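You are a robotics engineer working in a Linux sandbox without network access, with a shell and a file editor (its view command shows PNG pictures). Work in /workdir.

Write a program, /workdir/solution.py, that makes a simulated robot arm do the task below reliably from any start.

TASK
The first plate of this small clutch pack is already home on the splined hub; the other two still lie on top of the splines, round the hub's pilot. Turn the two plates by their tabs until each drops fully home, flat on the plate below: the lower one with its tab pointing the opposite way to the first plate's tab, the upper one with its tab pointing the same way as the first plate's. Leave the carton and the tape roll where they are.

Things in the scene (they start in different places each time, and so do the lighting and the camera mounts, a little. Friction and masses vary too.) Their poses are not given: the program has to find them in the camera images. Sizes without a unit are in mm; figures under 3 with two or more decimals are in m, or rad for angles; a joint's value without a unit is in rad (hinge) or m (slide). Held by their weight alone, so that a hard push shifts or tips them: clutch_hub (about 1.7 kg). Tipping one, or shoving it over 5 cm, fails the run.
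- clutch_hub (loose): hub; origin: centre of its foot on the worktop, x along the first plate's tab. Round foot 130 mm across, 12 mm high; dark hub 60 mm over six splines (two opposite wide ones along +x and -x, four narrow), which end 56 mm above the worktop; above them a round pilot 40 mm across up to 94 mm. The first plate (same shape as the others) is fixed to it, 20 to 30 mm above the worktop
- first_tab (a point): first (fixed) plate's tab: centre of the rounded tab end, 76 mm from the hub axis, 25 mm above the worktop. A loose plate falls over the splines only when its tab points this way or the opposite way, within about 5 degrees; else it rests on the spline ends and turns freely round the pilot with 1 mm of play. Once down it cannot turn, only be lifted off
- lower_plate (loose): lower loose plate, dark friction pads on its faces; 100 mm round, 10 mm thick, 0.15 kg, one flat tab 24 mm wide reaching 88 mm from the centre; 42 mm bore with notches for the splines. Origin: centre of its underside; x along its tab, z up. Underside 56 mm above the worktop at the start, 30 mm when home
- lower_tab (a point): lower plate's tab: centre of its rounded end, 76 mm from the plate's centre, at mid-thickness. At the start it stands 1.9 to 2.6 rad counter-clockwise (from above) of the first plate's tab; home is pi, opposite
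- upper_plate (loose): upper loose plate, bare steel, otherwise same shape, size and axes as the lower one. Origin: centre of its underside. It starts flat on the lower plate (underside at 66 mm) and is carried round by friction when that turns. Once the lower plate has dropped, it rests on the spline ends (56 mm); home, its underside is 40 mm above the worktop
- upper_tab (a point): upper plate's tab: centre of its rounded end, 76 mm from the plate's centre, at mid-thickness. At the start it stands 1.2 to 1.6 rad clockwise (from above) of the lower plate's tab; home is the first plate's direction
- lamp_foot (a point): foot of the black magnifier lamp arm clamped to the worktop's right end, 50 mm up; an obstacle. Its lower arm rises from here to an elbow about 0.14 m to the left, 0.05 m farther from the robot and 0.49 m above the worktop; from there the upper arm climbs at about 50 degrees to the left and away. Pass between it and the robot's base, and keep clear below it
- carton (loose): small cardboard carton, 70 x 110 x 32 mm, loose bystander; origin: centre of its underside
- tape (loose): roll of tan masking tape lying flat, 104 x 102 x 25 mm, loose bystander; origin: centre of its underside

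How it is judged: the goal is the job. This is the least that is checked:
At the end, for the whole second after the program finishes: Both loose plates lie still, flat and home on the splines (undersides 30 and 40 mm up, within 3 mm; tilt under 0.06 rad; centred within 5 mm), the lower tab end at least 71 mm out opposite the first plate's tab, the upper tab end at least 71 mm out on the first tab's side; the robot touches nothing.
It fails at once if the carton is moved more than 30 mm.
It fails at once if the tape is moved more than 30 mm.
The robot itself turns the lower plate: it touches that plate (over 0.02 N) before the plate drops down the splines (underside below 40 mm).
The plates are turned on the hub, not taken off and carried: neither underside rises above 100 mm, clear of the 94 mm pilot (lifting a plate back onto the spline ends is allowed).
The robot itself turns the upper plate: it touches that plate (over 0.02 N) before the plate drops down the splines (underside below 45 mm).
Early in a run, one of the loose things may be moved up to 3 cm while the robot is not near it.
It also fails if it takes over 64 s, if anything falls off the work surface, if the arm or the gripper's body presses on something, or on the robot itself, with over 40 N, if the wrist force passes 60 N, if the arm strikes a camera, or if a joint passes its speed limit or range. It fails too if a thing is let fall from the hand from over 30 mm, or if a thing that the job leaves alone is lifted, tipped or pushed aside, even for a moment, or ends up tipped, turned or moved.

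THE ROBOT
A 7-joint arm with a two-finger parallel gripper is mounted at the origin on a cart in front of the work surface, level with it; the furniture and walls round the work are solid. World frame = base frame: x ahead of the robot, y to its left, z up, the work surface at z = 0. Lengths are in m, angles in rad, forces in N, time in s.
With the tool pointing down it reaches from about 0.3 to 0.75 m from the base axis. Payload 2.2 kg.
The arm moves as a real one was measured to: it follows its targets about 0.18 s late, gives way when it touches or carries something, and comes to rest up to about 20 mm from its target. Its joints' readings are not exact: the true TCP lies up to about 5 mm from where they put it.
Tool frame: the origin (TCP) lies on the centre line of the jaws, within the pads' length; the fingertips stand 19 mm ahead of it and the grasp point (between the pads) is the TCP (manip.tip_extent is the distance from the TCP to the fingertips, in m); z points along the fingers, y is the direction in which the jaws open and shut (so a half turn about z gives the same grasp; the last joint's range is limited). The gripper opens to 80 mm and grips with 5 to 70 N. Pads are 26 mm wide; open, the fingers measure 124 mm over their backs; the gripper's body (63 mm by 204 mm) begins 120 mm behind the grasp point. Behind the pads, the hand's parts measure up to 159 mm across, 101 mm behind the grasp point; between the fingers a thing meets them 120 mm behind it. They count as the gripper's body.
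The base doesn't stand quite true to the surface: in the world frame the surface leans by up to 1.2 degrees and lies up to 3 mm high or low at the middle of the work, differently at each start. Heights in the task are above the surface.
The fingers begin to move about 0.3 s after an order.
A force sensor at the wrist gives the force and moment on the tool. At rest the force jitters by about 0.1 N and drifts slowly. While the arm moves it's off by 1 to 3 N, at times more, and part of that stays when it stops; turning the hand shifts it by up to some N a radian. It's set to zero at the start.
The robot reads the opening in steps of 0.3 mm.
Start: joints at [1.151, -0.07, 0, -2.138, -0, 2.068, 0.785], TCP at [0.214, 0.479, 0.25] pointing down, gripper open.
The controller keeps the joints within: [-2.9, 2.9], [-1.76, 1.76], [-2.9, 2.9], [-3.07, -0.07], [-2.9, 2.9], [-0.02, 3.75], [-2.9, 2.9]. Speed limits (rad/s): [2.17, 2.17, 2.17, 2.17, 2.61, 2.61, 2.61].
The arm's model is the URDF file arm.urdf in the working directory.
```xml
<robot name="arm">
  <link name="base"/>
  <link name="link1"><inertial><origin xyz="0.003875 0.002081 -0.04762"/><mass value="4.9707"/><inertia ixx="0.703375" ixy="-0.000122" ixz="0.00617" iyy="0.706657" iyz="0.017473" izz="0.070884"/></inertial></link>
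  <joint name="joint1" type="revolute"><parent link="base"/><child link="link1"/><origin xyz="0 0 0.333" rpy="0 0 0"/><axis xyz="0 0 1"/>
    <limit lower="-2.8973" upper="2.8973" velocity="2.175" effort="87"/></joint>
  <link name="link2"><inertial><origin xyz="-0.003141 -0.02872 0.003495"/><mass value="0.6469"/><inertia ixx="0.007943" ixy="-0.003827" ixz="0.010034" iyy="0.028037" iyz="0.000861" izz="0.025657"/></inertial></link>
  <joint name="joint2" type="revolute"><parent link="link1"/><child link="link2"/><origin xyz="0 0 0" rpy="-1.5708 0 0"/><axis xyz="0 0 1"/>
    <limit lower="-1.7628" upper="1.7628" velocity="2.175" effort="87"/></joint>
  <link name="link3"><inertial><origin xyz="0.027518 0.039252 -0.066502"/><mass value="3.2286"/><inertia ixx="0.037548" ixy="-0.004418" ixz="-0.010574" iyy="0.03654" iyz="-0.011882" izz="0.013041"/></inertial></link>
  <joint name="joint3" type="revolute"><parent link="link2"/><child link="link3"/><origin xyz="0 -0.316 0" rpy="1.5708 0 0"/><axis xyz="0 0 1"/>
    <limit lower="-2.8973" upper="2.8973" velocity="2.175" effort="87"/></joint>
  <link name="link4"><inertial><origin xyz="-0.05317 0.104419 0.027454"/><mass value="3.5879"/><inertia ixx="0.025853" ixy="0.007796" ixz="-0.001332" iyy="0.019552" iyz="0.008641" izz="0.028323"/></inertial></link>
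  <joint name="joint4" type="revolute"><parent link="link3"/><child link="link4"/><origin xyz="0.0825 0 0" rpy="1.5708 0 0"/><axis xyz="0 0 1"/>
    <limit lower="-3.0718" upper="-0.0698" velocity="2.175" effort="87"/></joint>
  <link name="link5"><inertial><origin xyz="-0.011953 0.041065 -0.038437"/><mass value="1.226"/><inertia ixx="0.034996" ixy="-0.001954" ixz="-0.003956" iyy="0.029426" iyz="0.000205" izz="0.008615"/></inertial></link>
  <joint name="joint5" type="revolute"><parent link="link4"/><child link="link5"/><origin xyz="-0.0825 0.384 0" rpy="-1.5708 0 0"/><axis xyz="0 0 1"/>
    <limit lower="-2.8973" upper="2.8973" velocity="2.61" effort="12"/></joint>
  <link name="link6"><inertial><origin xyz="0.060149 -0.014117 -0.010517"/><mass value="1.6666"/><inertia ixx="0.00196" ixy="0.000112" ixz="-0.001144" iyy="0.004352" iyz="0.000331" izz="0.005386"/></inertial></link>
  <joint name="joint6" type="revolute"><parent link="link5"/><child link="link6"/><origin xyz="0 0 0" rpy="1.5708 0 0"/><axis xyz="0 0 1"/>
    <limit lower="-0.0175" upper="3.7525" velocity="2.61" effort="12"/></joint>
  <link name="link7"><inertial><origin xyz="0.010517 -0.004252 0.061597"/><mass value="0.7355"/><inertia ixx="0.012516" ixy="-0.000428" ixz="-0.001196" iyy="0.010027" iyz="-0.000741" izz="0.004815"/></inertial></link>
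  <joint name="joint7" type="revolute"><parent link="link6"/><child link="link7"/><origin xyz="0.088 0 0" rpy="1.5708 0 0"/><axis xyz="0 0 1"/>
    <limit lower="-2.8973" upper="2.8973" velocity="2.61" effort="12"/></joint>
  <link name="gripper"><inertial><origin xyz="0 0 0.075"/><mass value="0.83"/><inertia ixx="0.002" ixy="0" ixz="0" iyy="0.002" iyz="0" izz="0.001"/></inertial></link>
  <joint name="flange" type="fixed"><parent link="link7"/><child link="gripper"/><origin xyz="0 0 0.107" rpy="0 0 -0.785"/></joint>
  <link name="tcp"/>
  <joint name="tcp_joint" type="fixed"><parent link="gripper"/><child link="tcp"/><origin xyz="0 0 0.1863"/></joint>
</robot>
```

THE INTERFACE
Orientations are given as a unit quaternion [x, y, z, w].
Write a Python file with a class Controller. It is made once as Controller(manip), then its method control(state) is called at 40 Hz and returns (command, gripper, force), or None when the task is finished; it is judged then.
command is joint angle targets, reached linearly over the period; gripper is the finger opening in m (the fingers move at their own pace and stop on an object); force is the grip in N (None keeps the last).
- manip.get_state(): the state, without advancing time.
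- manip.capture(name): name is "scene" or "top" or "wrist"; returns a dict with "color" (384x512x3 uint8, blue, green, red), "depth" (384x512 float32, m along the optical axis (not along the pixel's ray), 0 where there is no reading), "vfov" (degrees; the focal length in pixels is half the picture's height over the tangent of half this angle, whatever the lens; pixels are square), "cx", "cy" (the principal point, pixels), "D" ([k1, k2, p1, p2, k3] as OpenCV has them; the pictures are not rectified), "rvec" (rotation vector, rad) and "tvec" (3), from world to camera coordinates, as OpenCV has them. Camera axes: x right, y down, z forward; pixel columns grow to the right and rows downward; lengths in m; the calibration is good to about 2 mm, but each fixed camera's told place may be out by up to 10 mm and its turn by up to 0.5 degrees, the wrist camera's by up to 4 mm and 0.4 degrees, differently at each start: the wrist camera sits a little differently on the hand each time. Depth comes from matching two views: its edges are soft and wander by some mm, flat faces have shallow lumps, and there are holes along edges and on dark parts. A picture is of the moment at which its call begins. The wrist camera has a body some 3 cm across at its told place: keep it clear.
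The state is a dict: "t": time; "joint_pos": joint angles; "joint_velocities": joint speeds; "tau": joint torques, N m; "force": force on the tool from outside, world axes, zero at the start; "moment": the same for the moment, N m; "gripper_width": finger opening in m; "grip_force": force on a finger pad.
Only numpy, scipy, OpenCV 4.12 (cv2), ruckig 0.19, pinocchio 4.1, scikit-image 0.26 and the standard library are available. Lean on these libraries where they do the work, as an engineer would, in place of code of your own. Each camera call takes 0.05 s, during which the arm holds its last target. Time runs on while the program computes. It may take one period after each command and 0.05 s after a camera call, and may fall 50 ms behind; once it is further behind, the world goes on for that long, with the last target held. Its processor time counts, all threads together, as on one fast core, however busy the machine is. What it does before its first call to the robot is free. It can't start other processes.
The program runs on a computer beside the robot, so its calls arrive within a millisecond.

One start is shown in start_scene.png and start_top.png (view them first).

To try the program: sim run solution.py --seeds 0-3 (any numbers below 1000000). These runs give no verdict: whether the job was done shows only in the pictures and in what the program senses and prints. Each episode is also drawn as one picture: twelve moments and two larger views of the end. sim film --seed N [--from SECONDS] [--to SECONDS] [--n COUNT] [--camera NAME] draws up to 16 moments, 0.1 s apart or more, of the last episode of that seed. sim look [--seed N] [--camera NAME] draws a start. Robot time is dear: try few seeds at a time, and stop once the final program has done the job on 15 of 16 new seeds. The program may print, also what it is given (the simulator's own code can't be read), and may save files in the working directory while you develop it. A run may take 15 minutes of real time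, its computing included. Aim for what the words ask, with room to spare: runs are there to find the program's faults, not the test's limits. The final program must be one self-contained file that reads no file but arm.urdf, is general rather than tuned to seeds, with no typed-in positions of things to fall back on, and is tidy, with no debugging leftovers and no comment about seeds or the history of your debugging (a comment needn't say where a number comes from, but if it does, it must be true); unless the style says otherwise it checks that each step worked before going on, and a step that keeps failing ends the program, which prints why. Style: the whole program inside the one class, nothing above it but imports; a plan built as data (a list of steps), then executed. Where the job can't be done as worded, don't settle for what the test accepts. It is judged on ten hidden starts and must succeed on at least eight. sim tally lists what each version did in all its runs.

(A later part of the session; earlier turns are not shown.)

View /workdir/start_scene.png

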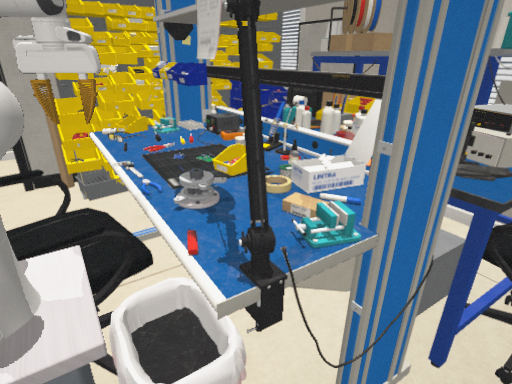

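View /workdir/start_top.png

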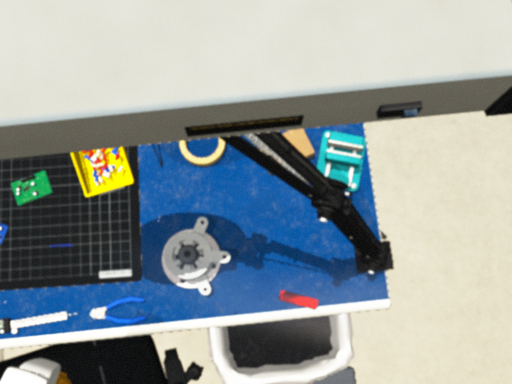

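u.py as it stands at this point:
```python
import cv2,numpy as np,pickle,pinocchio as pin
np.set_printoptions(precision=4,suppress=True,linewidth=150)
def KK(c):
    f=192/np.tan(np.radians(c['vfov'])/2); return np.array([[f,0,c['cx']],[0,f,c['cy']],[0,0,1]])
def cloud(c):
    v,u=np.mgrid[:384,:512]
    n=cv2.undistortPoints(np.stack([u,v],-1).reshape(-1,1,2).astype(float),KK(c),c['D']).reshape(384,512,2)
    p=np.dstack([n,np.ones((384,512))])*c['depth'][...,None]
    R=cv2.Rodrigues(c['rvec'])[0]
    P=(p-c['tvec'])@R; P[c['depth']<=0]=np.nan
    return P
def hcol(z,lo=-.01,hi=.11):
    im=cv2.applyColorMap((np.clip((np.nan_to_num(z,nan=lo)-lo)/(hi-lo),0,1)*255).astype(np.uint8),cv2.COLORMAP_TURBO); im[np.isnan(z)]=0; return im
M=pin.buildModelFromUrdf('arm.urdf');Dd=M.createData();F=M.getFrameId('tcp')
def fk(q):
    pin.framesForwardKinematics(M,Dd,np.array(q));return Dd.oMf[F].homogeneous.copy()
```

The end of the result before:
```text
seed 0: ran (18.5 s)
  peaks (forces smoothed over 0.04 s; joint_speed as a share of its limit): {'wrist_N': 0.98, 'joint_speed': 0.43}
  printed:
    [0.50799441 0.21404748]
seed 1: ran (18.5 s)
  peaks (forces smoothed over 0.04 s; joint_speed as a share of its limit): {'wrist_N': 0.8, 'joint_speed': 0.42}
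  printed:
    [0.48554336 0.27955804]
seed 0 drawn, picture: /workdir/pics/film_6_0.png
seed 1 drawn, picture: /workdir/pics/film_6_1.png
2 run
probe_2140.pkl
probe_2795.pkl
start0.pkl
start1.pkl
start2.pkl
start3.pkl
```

```bash
cd /workdir; cat > a.py <<'E'
from u import *
log,pics,top=pickle.load(open('data/probe_2140.pkl','rb'))
for i in range(0,len(log),10):
    s,q,b,p=log[i];T=fk(s['joint_pos']);Tr=fk(log[max(0,i-7)][1])
    print(round(s['t'],2),((T[:3,3]-Tr[:3,3])*1e3).round(1),((s['joint_pos']-log[max(0,i-7)][1])*1e3).round(0),(b*1e3).round(0),s['force'].round(1))
rows=[]
for f in('2140','2795'):
    log,pics,top=pickle.load(open(f'data/probe_{f}.pkl','rb'))
    k=[1,2,5,8]
    rows.append(np.hstack([pics[i][1]['color'] for i in k]));rows.append(np.hstack([hcol(cloud(pics[i][1])[...,2]) for i in k]))
cv2.imwrite('m.png',np.vstack(rows))
E
python a.py
```

View /workdir/m.png

View /workdir/pics/film_6_0.png

```text
0.0 [-0.  0.  0.] [ 0.  5.  0.  7.  0. -9. -0.] [0. 0. 0. 0. 0. 0. 0.] [0. 0. 0.]
0.35 [-0.4 -0.  -1.1] [ 1.  7. -0.  8.  0. -9. -0.] [0. 0. 0. 0. 0. 0. 0.] [-0.1  0.7  0.3]
0.6 [-2.8  4.3 -3.2] [  9.  25.  -1.  25.   0. -18.  -5.] [0. 0. 0. 0. 0. 0. 0.] [-1.6  0.5  0.1]
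0.85 [-0.9 10.7 -6.2] [ 14.  54.  -2.  51.   0. -25. -15.] [0. 0. 0. 0. 0. 0. 0.] [-0.1 -0.8  0.1]
1.1 [ 1.2 11.6 -5.1] [ 17.  58.  -5.  56.   0. -27. -20.] [0. 0. 0. 0. 0. 0. 0.] [ 0.4  0.2 -0.5]
1.35 [ 0.6  8.4 -3.6] [ 18.  43.  -6.  42.   0. -25. -13.] [0. 0. 0. 0. 0. 0. 0.] [-0.1  1.5 -2.8]
1.6 [-2.3  3.8 -1.8] [ 16.  18.  -6.  20.   0. -22.  -4.] [0. 0. 0. 0. 0. 0. 0.] [1.4 0.4 0.5]
1.85 [-5.2 -0.4 -0.7] [ 10.  -2.  -6.  -0.   0. -17.  -0.] [0. 0. 0. 0. 0. 0. 0.] [ 2.3 -1.6 -0.6]
2.1 [-6.8 -2.9 -4.7] [  6.  -2.  -7. -12.   0.  -7.   0.] [0. 0. 0. 0. 0. 0. 0.] [ 1.2 -1.1  0.1]
2.35 [-6.5 -2.8 -5. ] [  6.  -1.  -6. -11.   0.  -7.  -0.] [0. 0. 0. 0. 0. 0. 0.] [ 1.2 -0.8 -0.2]
2.6 [-6.2 -2.7 -4.8] [  6.  -1.  -7. -10.   0.  -7.  -0.] [0. 0. 0. 0. 0. 0. 0.] [ 1.  -0.5 -0.2]
2.85 [-6.2 -2.7 -4.8] [  6.  -1.  -6. -10.   0.  -7.  -0.] [0. 0. 0. 0. 0. 0. 0.] [ 1.  -0.7 -0.3]
3.1 [-6.2 -2.7 -4.8] [  6.  -1.  -7. -10.   0.  -7.  -0.] [-0.  0.  0.  1. -0.  0.  0.] [ 1.2 -0.5 -0.3]
3.5 [-5.4 -2.4 -4.2] [ 6. -1. -7. -9.  0. -6. -0.] [-3.  0.  4.  6. -0.  4.  0.] [ 1.2 -0.4 -0.5]
3.75 [-2.7 -1.2 -1.9] [ 6. -1. -7. -4.  0. -3.  0.] [-6.  1.  7.  9. -0.  6.  0.] [ 1.1 -0.6 -0.4]
4.0 [-1.  -0.5 -0.5] [ 6. -1. -7. -1.  0. -2.  0.] [-9.  1. 10. 10. -0.  7.  0.] [ 0.7 -0.4 -0.2]
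4.25 [-0.5 -0.  -0. ] [ 6. -1. -6. -1.  0. -1. -0.] [-12.   1.  13.  11.  -0.   8.   0.] [ 1.2 -0.7  0. ]
4.5 [-0.4  0.3  0.1] [ 4. -1. -3. -1.  0. -0. -0.] [-15.   2.  16.  11.  -0.   8.   0.] [ 1.2 -0.6 -0.2]
4.75 [-0.2  0.1  0.1] [ 2. -1. -1. -0.  0. -0.  0.] [-16.   2.  17.  11.  -0.   8.   0.] [ 1.1 -0.9  0. ]
5.05 [-0.   0.   0.4] [ 1. -1. -1. -0.  0. -0. -0.] [-17.   3.  17.  11.  -0.   8.   0.] [ 0.9 -0.8 -0.1]
5.3 [2.6 1.1 5.1] [  0.  -2.  -0.  12.   0. -11.   0.] [-17.   3.  17.   9.  -0.  11.   0.] [ 1.7 -1.   0.1]
5.55 [5. 2. 6.] [  0.   3.  -0.  20.   0. -14.  -0.] [-17.   3.  17.  -1.  -0.  18.   0.] [ 1.3 -0.1  1.6]
5.8 [ 2.3  0.9 -0.4] [-0.  9. -0. 11.  0. -4. -0.] [-17.  -0.  17.  -8.  -0.  22.   0.] [ 1.8 -0.9 -0. ]
6.05 [ 0.5  0.2 -4.4] [-0. 14. -0.  5.  0.  2. -0.] [-17.  -6.  17. -12.  -0.  22.   0.] [ 1.1 -0.6 -0.3]
6.3 [ 0.9  0.4 -4.4] [-0. 14.  0.  5.  0.  4. -0.] [-17. -13.  17. -14.  -0.  20.   0.] [ 1.1 -0.7 -0.1]
6.55 [ 1.   0.4 -4.3] [-0. 14.  0.  5.  0.  5. -0.] [-17. -20.  17. -17.  -0.  18.   0.] [ 1.2 -0.7 -0.1]
6.8 [ 1.4  0.6 -3.3] [-0. 12.  0.  5.  0.  5. -0.] [-17. -27.  17. -19.  -0.  15.   0.] [ 1.  -0.7 -0.1]
7.15 [ 2.6  1.1 -0.4] [-0.  6.  0.  5.  0.  5. -0.] [-17. -32.  17. -22.  -0.  13.   0.] [ 1.2 -0.4  0.2]
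7.4 [ 2.5  1.2 -0.1] [0. 5. 0. 4. 0. 5. 2.] [-17. -34.  17. -24.  -0.  10.  -0.] [ 1.3 -0.6  0.1]
7.65 [ 1.1  1.9 -0.4] [ 2.  3.  1.  2.  0.  5. 16.] [-17. -36.  17. -25.  -0.   8.  -6.] [ 0.7 -0.7 -0.2]
7.9 [ 0.4  1.3 -0.2] [ 1.  0.  1. -1.  0.  5. 18.] [-18. -37.  17. -25.  -0.   5. -14.] [1.  0.6 0.6]
8.15 [-1.4 -0.3 -0.2] [-0. -6.  1. -9.  0.  7. 17.] [-19. -36.  16. -23.  -0.   2. -23.] [-0.3 -1.  -0.2]
8.4 [-6.2 -2.3  0.2] [ -1. -21.   1. -27.   0.  11.  15.] [-18. -29.  16. -14.  -0.  -3. -31.] [ 0.3 -0.6  1. ]
8.65 [-6.8 -2.6  5.1] [ -2. -40.   1. -40.   0.  18.  12.] [-17. -13.  15.   4.  -0. -10. -38.] [-0.3 -2.6 -1.2]
8.9 [-3.5 -1.6  4.5] [ -2. -32.   1. -34.   0.  24.   7.] [-17.   6.  15.  23.  -0. -21. -42.] [-0.4 -1.  -0.2]
9.15 [-1.2 -1.   0.4] [ -2. -10.   1. -15.   0.  15.   1.] [-16.  16.  15.  35.  -0. -31. -44.] [-0.1 -0.1  0.5]
9.4 [ 0.8 -0.1 -1.7] [-1.  4.  1. -1.  0.  6. -5.] [-15.  17.  14.  38.  -0. -36. -43.] [-2.4 -0.3  1.2]
9.65 [ 1.9  0.2 -1.7] [ -1.   8.   1.   7.   0.   0. -10.] [-14.  13.  14.  36.  -0. -37. -39.] [-0.6 -1.   0.3]
9.9 [ 2.3 -0.  -1.1] [ -2.   9.   1.   9.   0.  -2. -14.] [-13.   9.  13.  32.  -0. -37. -33.] [-2.2  0.  -0.2]
10.15 [ 2.   0.3 -0.7] [ -3.   7.   2.   8.   0.  -2. -14.] [-12.   5.  12.  27.  -0. -35. -26.] [-1.6  0.  -0.1]
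10.4 [ 1.9  0.4 -0.7] [ -3.   7.   2.   8.   0.  -2. -14.] [-10.   2.  11.  23.  -0. -34. -19.] [-1.7 -0.2  0.1]
10.65 [ 1.9  0.4 -0.7] [ -3.   7.   2.   8.   0.  -2. -14.] [ -9.  -2.  10.  19.  -0. -33. -12.] [-1.5 -0.2  0.1]
10.9 [ 1.9  0.4 -0.7] [ -3.   7.   2.   8.   0.  -2. -14.] [ -8.  -5.   9.  15.  -0. -32.  -5.] [-1.6 -0.2  0.2]
11.2 [ 1.9  0.4 -0.7] [ -3.   7.   2.   8.   0.  -2. -14.] [ -6.  -9.   8.  11.  -0. -31.   2.] [-1.5 -0.2  0.1]
11.45 [ 2.   0.4 -0.7] [ -3.   7.   2.   8.   0.  -2. -14.] [ -5. -13.   6.   7.  -0. -29.   9.] [-1.7 -0.2  0.1]
11.7 [ 2.4  0.7 -0.7] [ -3.   8.   2.  10.   0.  -3. -12.] [ -3. -16.   5.   2.  -0. -28.  16.] [-1.8 -0.5  0.1]
11.95 [ 3.8  1.2 -0.7] [-2. 12.  2. 16.  0. -5. -7.] [ -2. -22.   4.  -4.  -0. -26.  20.] [-0.8 -0.5 -0.2]
12.2 [ 3.7  1.5 -2.2] [-2. 17.  2. 19.  0. -7. -5.] [ -1. -29.   3. -14.  -0. -23.  23.] [-1.2 -0.6  0.5]
12.45 [ 1.4  1.2 -1.8] [ -1.  13.   2.  15.   0. -11.  -3.] [ -0. -37.   1. -22.  -0. -18.  25.] [-2.3  0.1  0.6]
12.7 [-1.2  0.5 -0. ] [ -1.   4.   2.   9.   0. -16.  -2.] [  0. -41.   0. -28.  -0. -11.  26.] [-1.5 -0.9  0.1]
12.95 [-3.1 -0.5  0.9] [ -2.  -1.   2.   5.   0. -20.  -2.] [  1. -42.  -1. -32.  -0.  -2.  27.] [-1.2 -0.6  0.5]
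13.2 [-3.5 -1.2  1. ] [ -2.  -2.   2.   4.   0. -20.  -1.] [  2. -41.  -2. -34.  -0.   8.  28.] [-1.2  0.1  0.5]
13.45 [-2.  -1.3  0.3] [ -3.  -2.   2.   1.   0. -10.   0.] [  3. -40.  -3. -35.  -0.  16.  28.] [-1.2  0.7  0.7]
13.7 [-1.  -1.6 -0. ] [-4. -2.  2. -1.  0. -3.  1.] [  5. -39.  -4. -34.  -0.  19.  28.] [-0.8 -0.  -0.1]
13.95 [-0.5 -1.7  0.1] [-5. -2.  2. -2.  0. -1.  2.] [  8. -38.  -5. -33.  -0.  20.  27.] [-1.4  0.2  0.2]
14.2 [-0.3 -1.6  0.2] [-5. -2.  2. -2.  0. -0.  2.] [ 10. -37.  -6. -32.  -0.  20.  26.] [-0.8  0.3  0. ]
14.45 [-0.4 -0.8  0.2] [-3. -2.  2. -2.  0.  0.  2.] [ 12. -36.  -7. -31.  -0.  20.  25.] [-1.   0.1 -0.1]
14.7 [-0.5 -0.1  0.2] [-2. -2.  2. -2.  0.  0.  2.] [ 13. -35.  -8. -30.  -0.  19.  24.] [-0.8 -0.   0.1]
14.95 [-0.7 -0.4  0.2] [-2. -3.  2. -3.  0.  1.  0.] [ 14. -34.  -9. -29.  -0.  19.  23.] [-1.  -0.4 -0.2]
15.2 [-3.4 -4.1  0.4] [ -8. -14.   2. -18.   0.   7.  -4.] [ 17. -30. -10. -24.  -0.  18.  25.] [-0.5 -1.  -0.1]
15.45 [-7.8 -5.   4. ] [ -5. -38.   2. -44.   0.  18.  -3.] [ 20. -16. -11.  -8.  -0.  11.  27.] [-0.2  0.6  1.1]
15.7 [-4.8 -0.5  5.4] [  1. -38.   2. -45.   0.  35.   2.] [ 21.   4. -12.  16.  -0.  -2.  27.] [-0.8  0.1  0.4]
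15.95 [-1.3  3.6 -0.1] [  5. -11.   2. -23.   0.  33.   4.] [ 20.  16. -13.  33.  -0. -21.  25.] [-0.7  1.1 -0.2]
16.2 [ 2.   5.1 -3.2] [ 5. 11.  1.  5.  0. 14.  4.] [ 17.  15. -13.  36.  -0. -32.  23.] [-0.8  0.1 -0.5]
16.45 [ 4.1  2.6 -2.5] [ 4. 15. -4. 15.  0.  2.  3.] [ 15.   8. -13.  30.  -0. -35.  22.] [-1.2 -0.2 -0. ]
16.7 [ 3.7  1.8 -2.6] [ 4. 15. -5. 15.  0. -1.  3.] [ 13.  -0. -10.  23.  -0. -36.  20.] [-1.   0.3 -0.1]
16.95 [ 3.5  1.7 -2.7] [ 4. 15. -5. 15.  0. -2.  3.] [ 11.  -8.  -8.  15.  -0. -35.  19.] [-0.8  0.   0. ]
```

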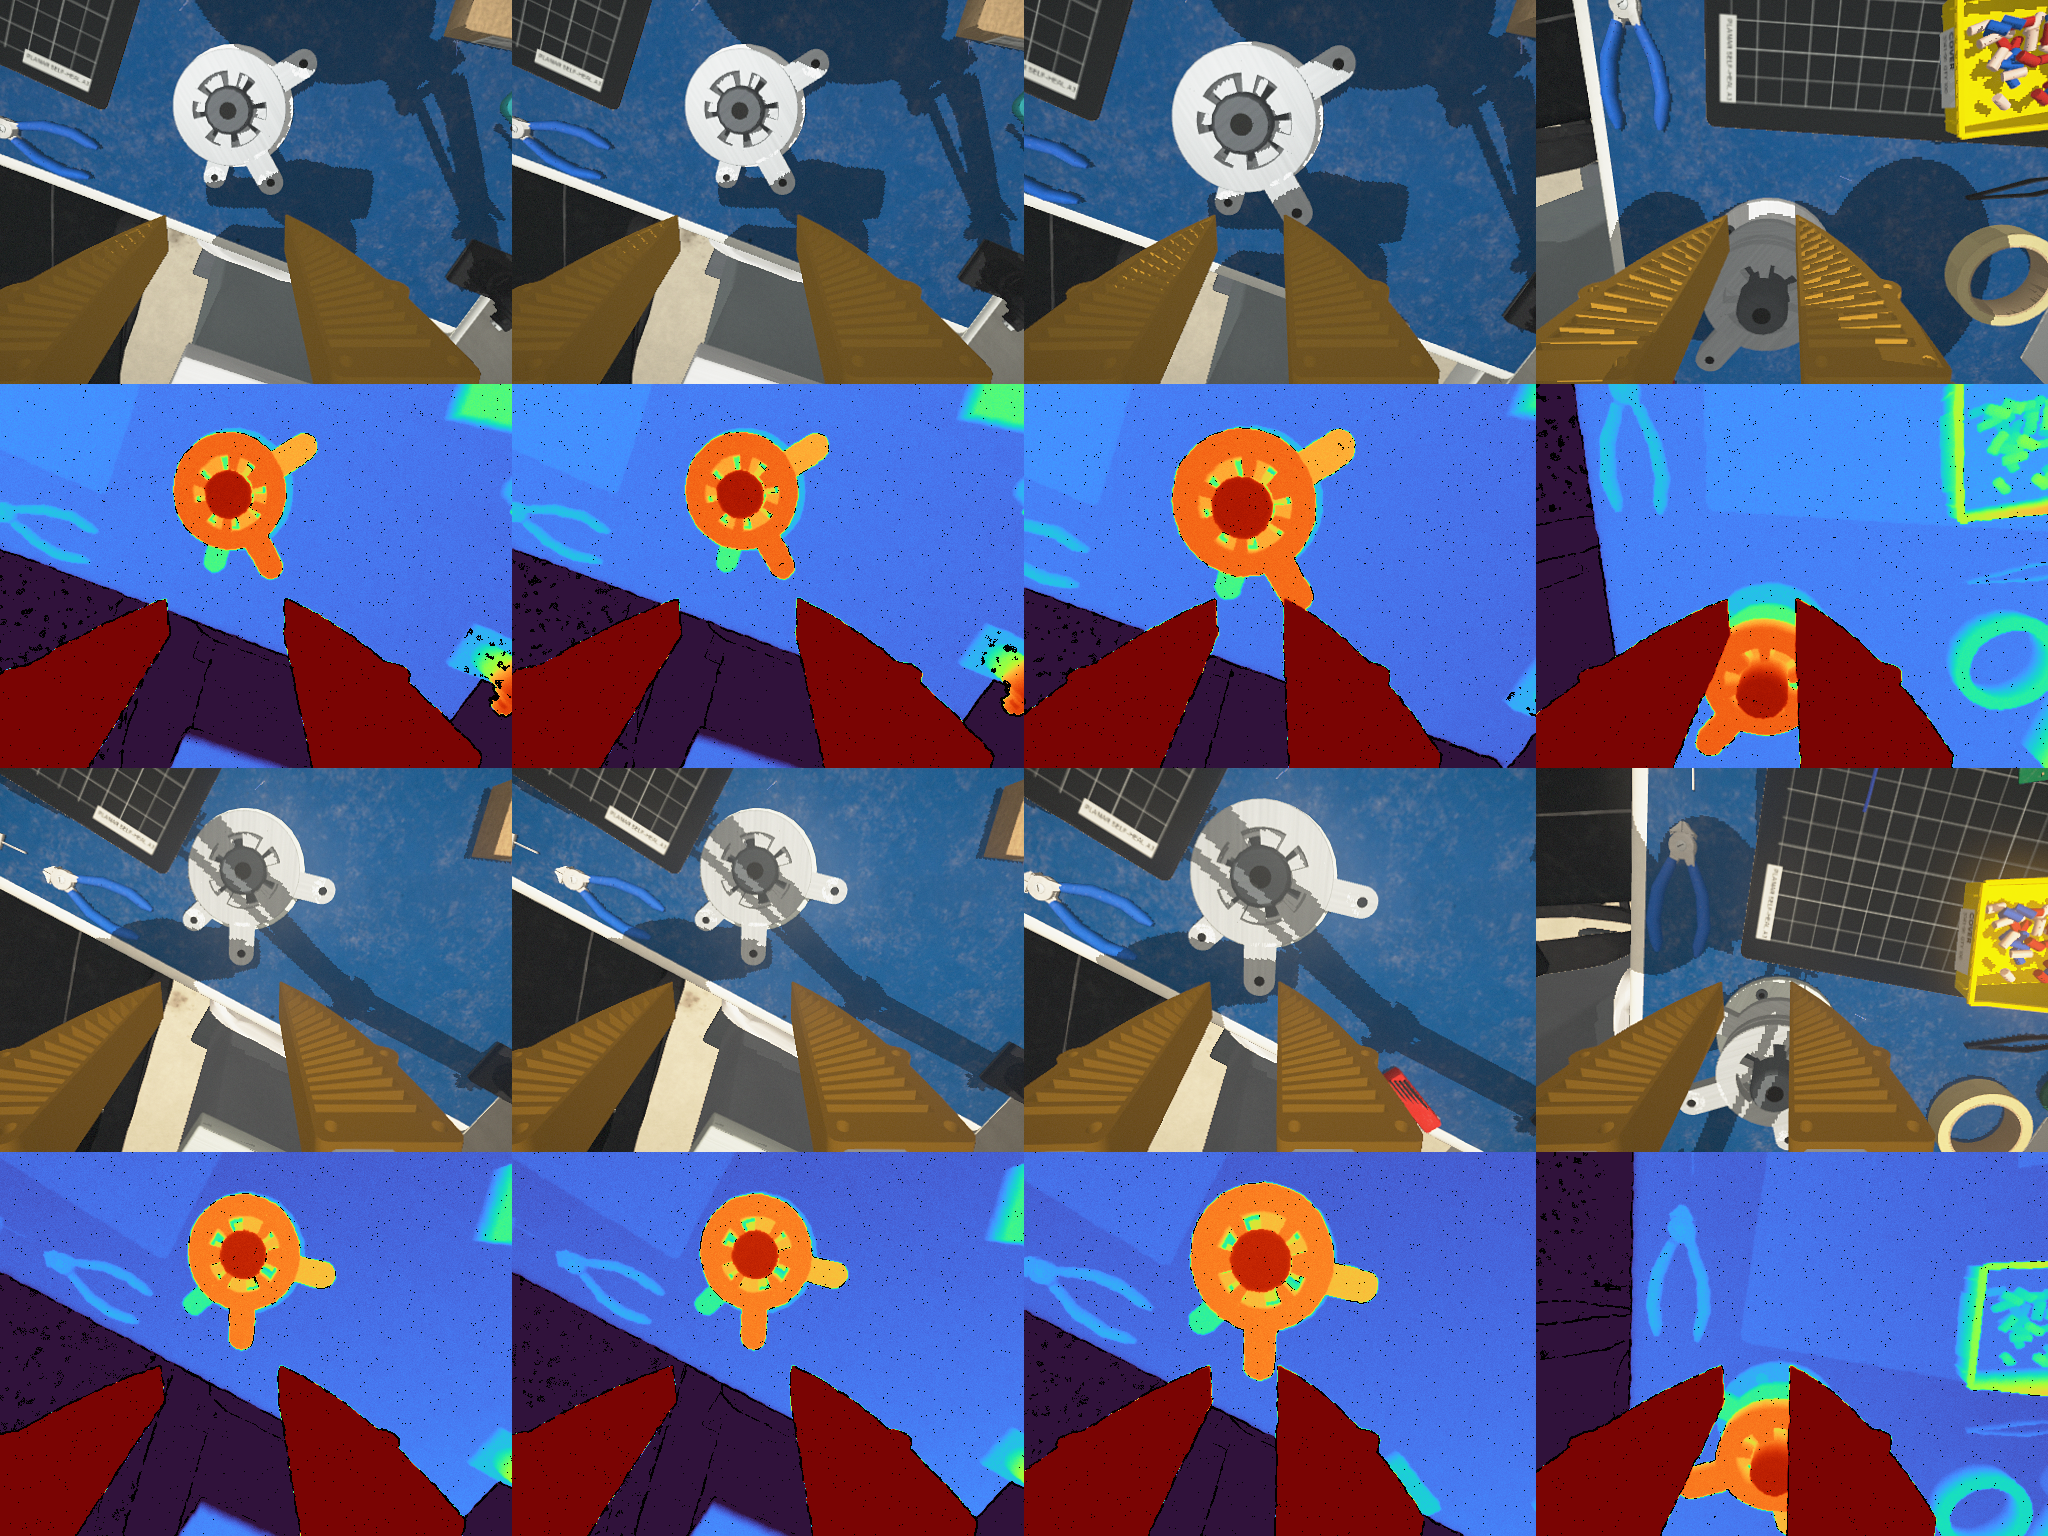

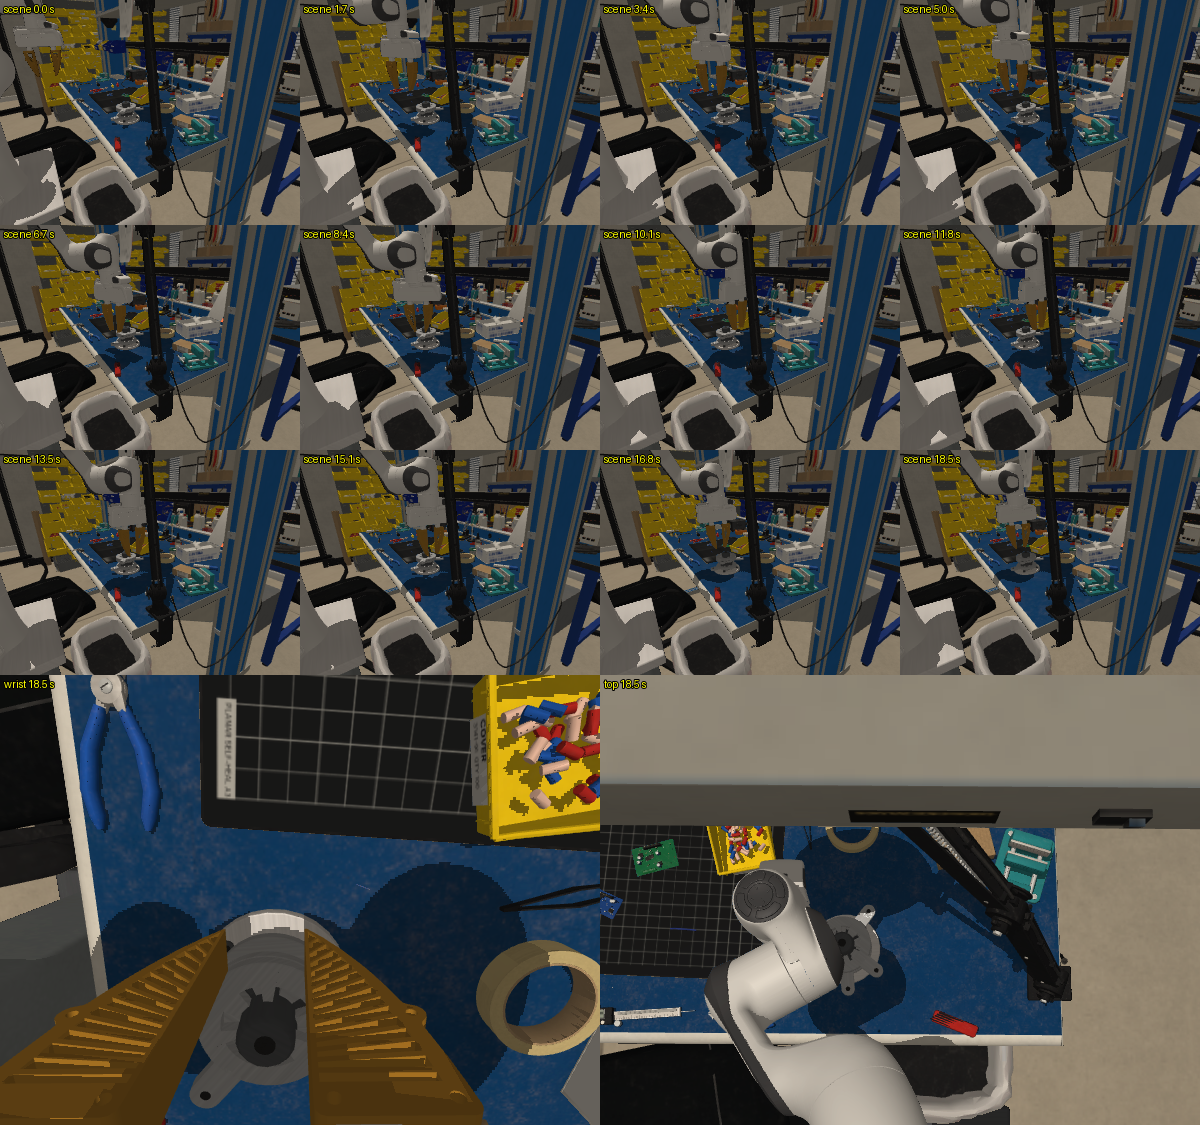

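```bash
cd /workdir; cat > a.py <<'E'
from u import *
for f in('2140','2795'):
    log,pics,top=pickle.load(open(f'data/probe_{f}.pkl','rb'))
    t=np.array([l[0]['t'] for l in log]);q=np.array([l[0]['joint_pos'] for l in log]);c=np.array([l[1]+l[2] for l in log]);vm=np.array([l[0]['joint_velocities'] for l in log])
    v=np.gradient(q,t,axis=0);a=np.gradient(v,t,axis=0)
    for j in range(7):
        best=[]
        for d in (0,.025,.05,.075,.1,.125):
            e=np.interp(t-d,t+.025,c[:,j])-q[:,j];m=abs(v[:,j])>.006
            if m.sum()<10: continue
            A=np.c_[v[:,j],np.sign(v[:,j]),np.ones(len(t)),a[:,j]][m];x=np.linalg.lstsq(A,e[m],rcond=None)[0]
            best.append((np.std(A@x-e[m]),d,x))
        if best: print(j,best[0],min(best,key=lambda b:b[0]))
    im=np.full((7*150,1500,3),255,np.uint8)
    for j in range(7):
        e=c[:,j]-q[:,j]
        for y,col in((e*1000,(255,0,0)),(v[:,j]*200,(0,0,255)),(0*e,(0,0,0))):
            cv2.polylines(im,[np.c_[t*85,j*150+75-np.clip(y,-74,74)].astype(np.int32)],False,col)
cv2.imwrite('m.png',im)
E
python a.py
```

View /workdir/m.png

```text
0 (np.float64(0.0025383499311157553), 0, array([0.149 , 0.0166, 0.0016, 0.015 ])) (np.float64(0.0025383499311157553), 0, array([0.149 , 0.0166, 0.0016, 0.015 ]))
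1 (np.float64(0.006367324742370683), 0, array([ 0.2216,  0.0173, -0.0197,  0.0269])) (np.float64(0.005729987426755859), 0.125, array([ 0.1298,  0.0153, -0.0204,  0.0065]))
2 (np.float64(0.005010236481424536), 0, array([0.7622, 0.0032, 0.0086, 0.0186])) (np.float64(0.005010236481424536), 0, array([0.7622, 0.0032, 0.0086, 0.0186]))
3 (np.float64(0.0072372643691420956), 0, array([ 0.234 ,  0.0194, -0.0025,  0.0213])) (np.float64(0.007033933984486652), 0.05, array([ 0.1951,  0.0182, -0.0028,  0.0108]))
5 (np.float64(0.00440276997413284), 0, array([ 0.1904,  0.0248, -0.0099,  0.0158])) (np.float64(0.003851670045613932), 0.125, array([ 0.0766,  0.0245, -0.01  ,  0.0014]))
6 (np.float64(0.002075732773636523), 0, array([0.1747, 0.0195, 0.0023, 0.0119])) (np.float64(0.0018829859921189606), 0.075, array([0.1018, 0.0188, 0.0027, 0.0017]))
0 (np.float64(0.0026739306933599096), 0, array([0.1457, 0.0158, 0.0009, 0.0155])) (np.float64(0.0026739306933599096), 0, array([0.1457, 0.0158, 0.0009, 0.0155]))
1 (np.float64(0.00712453332326347), 0, array([ 0.2299,  0.0155, -0.0191,  0.026 ])) (np.float64(0.006304319491069466), 0.125, array([ 0.1416,  0.0132, -0.0202,  0.0062]))
2 (np.float64(0.0028360704163425555), 0, array([ 1.1154, -0.0002,  0.0087,  0.0061])) (np.float64(0.0028360704163425555), 0, array([ 1.1154, -0.0002,  0.0087,  0.0061]))
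3 (np.float64(0.00775139313540318), 0, array([ 0.2168,  0.0226, -0.0003,  0.0209])) (np.float64(0.007667881646640703), 0.05, array([ 0.1822,  0.0207, -0.0009,  0.0107]))
5 (np.float64(0.0036233350118826035), 0, array([ 0.1864,  0.0255, -0.0096,  0.0156])) (np.float64(0.002793324646588166), 0.125, array([ 0.073 ,  0.0252, -0.0095,  0.0016]))
6 (np.float64(0.0020233350993108063), 0, array([0.1746, 0.0195, 0.0024, 0.0118])) (np.float64(0.001827162034613417), 0.075, array([0.1017, 0.0188, 0.0028, 0.0016]))
```

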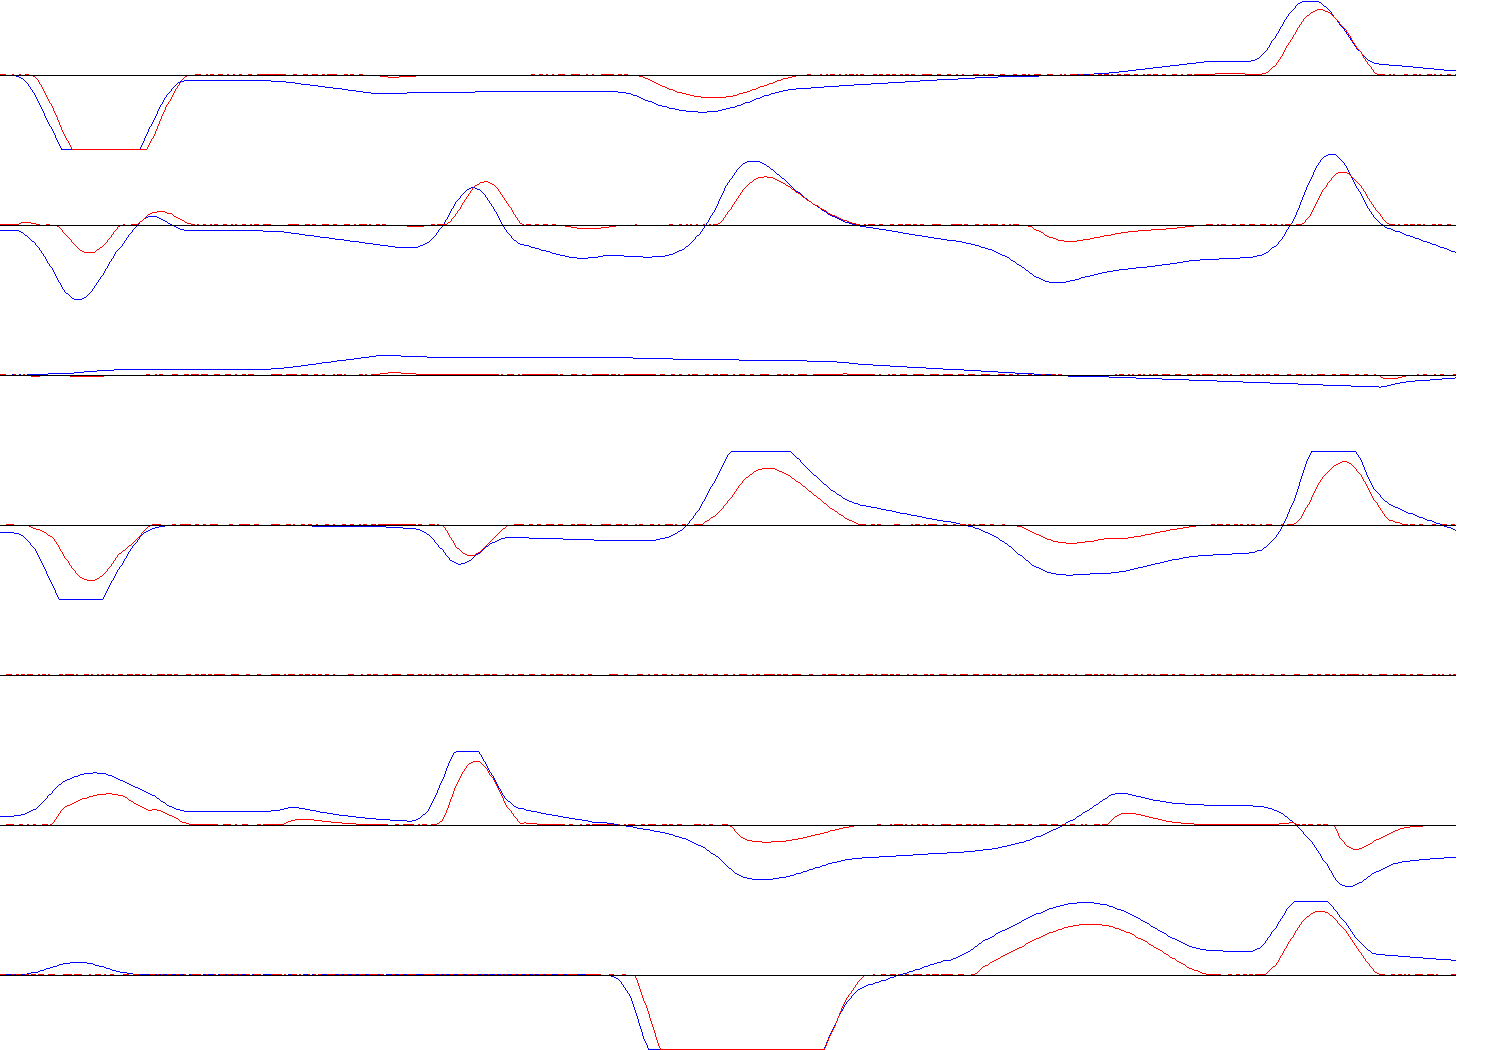

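```bash
cd /workdir; cat > a.py <<'E'
from u import *
from scipy.optimize import least_squares
def fingers(s,c):
    T=fk(s['joint_pos']);W=cloud(c).reshape(-1,3);W=(W[np.isfinite(W[:,0])]-T[:3,3])@T[:3,:3];W=W[(W[:,2]<.03)&(W[:,2]>-.05)&(abs(W[:,0])<.025)&(abs(W[:,1])<.07)]
    o=[]
    for sg in(1,-1):
        f=W[W[:,1]*sg>0];m=f[(f[:,2]>-.04)&(f[:,2]<-.005)]
        o.append([np.percentile(m[:,0],90),sg*np.percentile(m[:,1]*sg,3),np.percentile(f[:,2],99.5)])
    print('  fing',(np.array(o)*1e3).round(1).ravel(),s['gripper_width'])
    return W
ims=[]
for i in range(4):
    d=pickle.load(open(f'data/start{i}.pkl','rb'));W=fingers(d['state'],d['wrist'])
    im=np.zeros((400,1000,3),np.uint8);im[((W[:,2]+.05)*4990).astype(int),((W[:,0]+.025)*5000).astype(int)]=255;im[((W[:,2]+.05)*4990).astype(int),((W[:,1]+.07)*5000).astype(int)+280]=255;im[345,::3]=(0,0,255);im[::3,190]=(0,0,255);ims.append(im)
cv2.imwrite('m.png',np.vstack([np.hstack(ims[:2]),np.hstack(ims[2:])]))
for f in('2140','2795'):
    log,pics,top=pickle.load(open(f'data/probe_{f}.pkl','rb'))
    for s,c in pics[1:]:
        P=cloud(c).reshape(-1,3);P=P[np.isfinite(P[:,0])];T=fk(s['joint_pos'])
        pil=P[(P[:,2]>.085)&(P[:,2]<.103)];h=np.median(pil,0);pil=pil[np.hypot(*(pil-h)[:,:2].T)<.025];h=pil.mean(0);h[2]=np.median(pil[:,2])
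        r=np.hypot(*(P-h)[:,:2].T);tb=P[(r>.095)&(r<.17)&(abs(P[:,2])<.02)][::10]
        A=np.c_[tb[:,:2]-h[:2],np.ones(len(tb))];x=least_squares(lambda x:A@x-tb[:,2],np.zeros(3),loss='cauchy',f_scale=.001).x
        H=P[:,2]-np.c_[P[:,:2]-h[:2],np.ones(len(P))]@x;a=np.arctan2(P[:,1]-h[1],P[:,0]-h[0]);out=[]
        for z in(.03,.066,.076):
            m=(r>.066)&(r<.085)&(abs(H-z)<.004)
            if m.sum()>20: out+=[np.degrees(np.angle(np.exp(1j*a[m]).mean())),np.median(H[m])*1e3,m.sum()]
        print((h*1e3).round(1),(x*1e3).round(1),np.round(out,1));fingers(s,c)
E
python a.py
```

View /workdir/m.png

```text
  fing [ 11.2  39.6  20.1  11.3 -39.5  16.4] 0.080352
  fing [  9.5  36.9  19.5   9.2 -42.6  23.3] 0.080352
  fing [  8.1  40.2  19.4   8.2 -39.1  18.7] 0.080352
  fing [  9.   40.8  21.8   8.7 -38.5  19.4] 0.080352
[505.1 215.2 101.8] [1.7 7.9 8.2] [-173.9   29.8  337.   -36.7   65.   555.  -128.    75.9  415. ]
  fing [  9.   40.5  21.2   8.7 -38.3  20.3] 0.080028
[505.  215.3 101.8] [1.4 7.8 8.2] [-173.3   29.8  325.   -37.1   65.   562.  -127.9   76.   411. ]
  fing [  9.   40.5  23.4   8.7 -38.3  20.2] 0.080028
[505.  215.3 101.7] [1.6 7.6 8.2] [-173.1   29.8  329.   -36.9   65.1  557.  -127.7   76.   421. ]
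  fing [  9.   40.4  24.1   8.7 -38.3  19.5] 0.080028
[505.  215.3 101.7] [1.4 7.8 8.2] [-173.5   29.9  309.   -36.6   65.1  536.  -127.9   75.9  391. ]
  fing [  9.   40.4  22.2   8.7 -38.4  18.2] 0.080028
[505.3 216.6 101.6] [0.5 9.3 8. ] [-175.    29.8  496.   -36.9   65.1  930.  -126.6   75.9  571. ]
  fing [  9.   23.8  21.6   8.7 -21.4  20.4] 0.046008
[505.4 216.7 101.6] [1.3 9.6 8. ] [-174.6   29.9  494.   -37.3   65.1  934.  -127.3   75.9  572. ]
  fing [  9.   23.9  22.3   8.8 -21.4  19. ] 0.046008
[510.8 215.5 101.1] [-0.4 -3.2  7.3] [-173.4   29.8  651.   -37.8   65.3  640.  -127.5   75.9  794. ]
  fing [  9.   23.8  20.    8.8 -21.4  19.8] 0.046008
[506.1 224.9  99.7] [1.  5.2 9.2] [-107.3   67.5   47.  -121.7   76.3  529. ]
  fing [  9.   23.8  18.8   8.7 -21.4  21.9] 0.046008
[496.1 274.2  98.2] [-10.   -1.3   5.1] [ 163.5   29.4  348.   -76.3   64.2  484.  -152.6   74.2  418. ]
  fing [  9.5  36.7  20.8   9.2 -42.3  19.4] 0.080028
[496.  274.1  98.3] [-9.9 -1.3  5.1] [ 162.7   29.3  351.   -75.7   64.2  473.  -152.5   74.4  411. ]
  fing [  9.5  36.6  23.9   9.2 -42.3  22. ] 0.080028
[496.  274.1  98.3] [-10.1  -0.9   5.2] [ 163.2   29.3  346.   -77.4   64.1  494.  -152.6   74.2  416. ]
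  fing [  9.5  36.5  22.2   9.2 -42.3  20.8] 0.080028
[496.  274.2  98.2] [-10.2  -0.7   5.1] [ 163.1   29.3  342.   -76.9   64.2  470.  -152.6   74.2  409. ]
  fing [  9.5  36.6  21.8   9.2 -42.3  19.7] 0.080028
[495.7 275.6  98.1] [-10.1   0.3   4.9] [ 162.5   29.4  522.   -76.    64.2  753.  -152.6   74.3  663. ]
  fing [  9.5  20.6  19.6   9.2 -25.2  20.7] 0.046008
[495.7 275.6  98.1] [-10.4   0.3   5. ] [ 163.4   29.3  536.   -76.1   64.1  745.  -152.6   74.2  654. ]
  fing [  9.5  20.6  21.6   9.1 -25.3  22.2] 0.046008
[499.3 270.1  97.6] [-9.  -2.6  4.6] [ 163.2   28.9  705.   -76.2   64.3  586.  -151.8   74.2  843. ]
  fing [  9.5  20.2  19.7   9.2 -25.3  22.1] 0.046008
[493.6 276.3  99.3] [-2.4 -1.3  6.5] [ -85.6   64.4  186.  -147.5   74.5  418. ]
  fing [  9.5  20.6  21.3   9.2 -25.3  23.5] 0.046008
```

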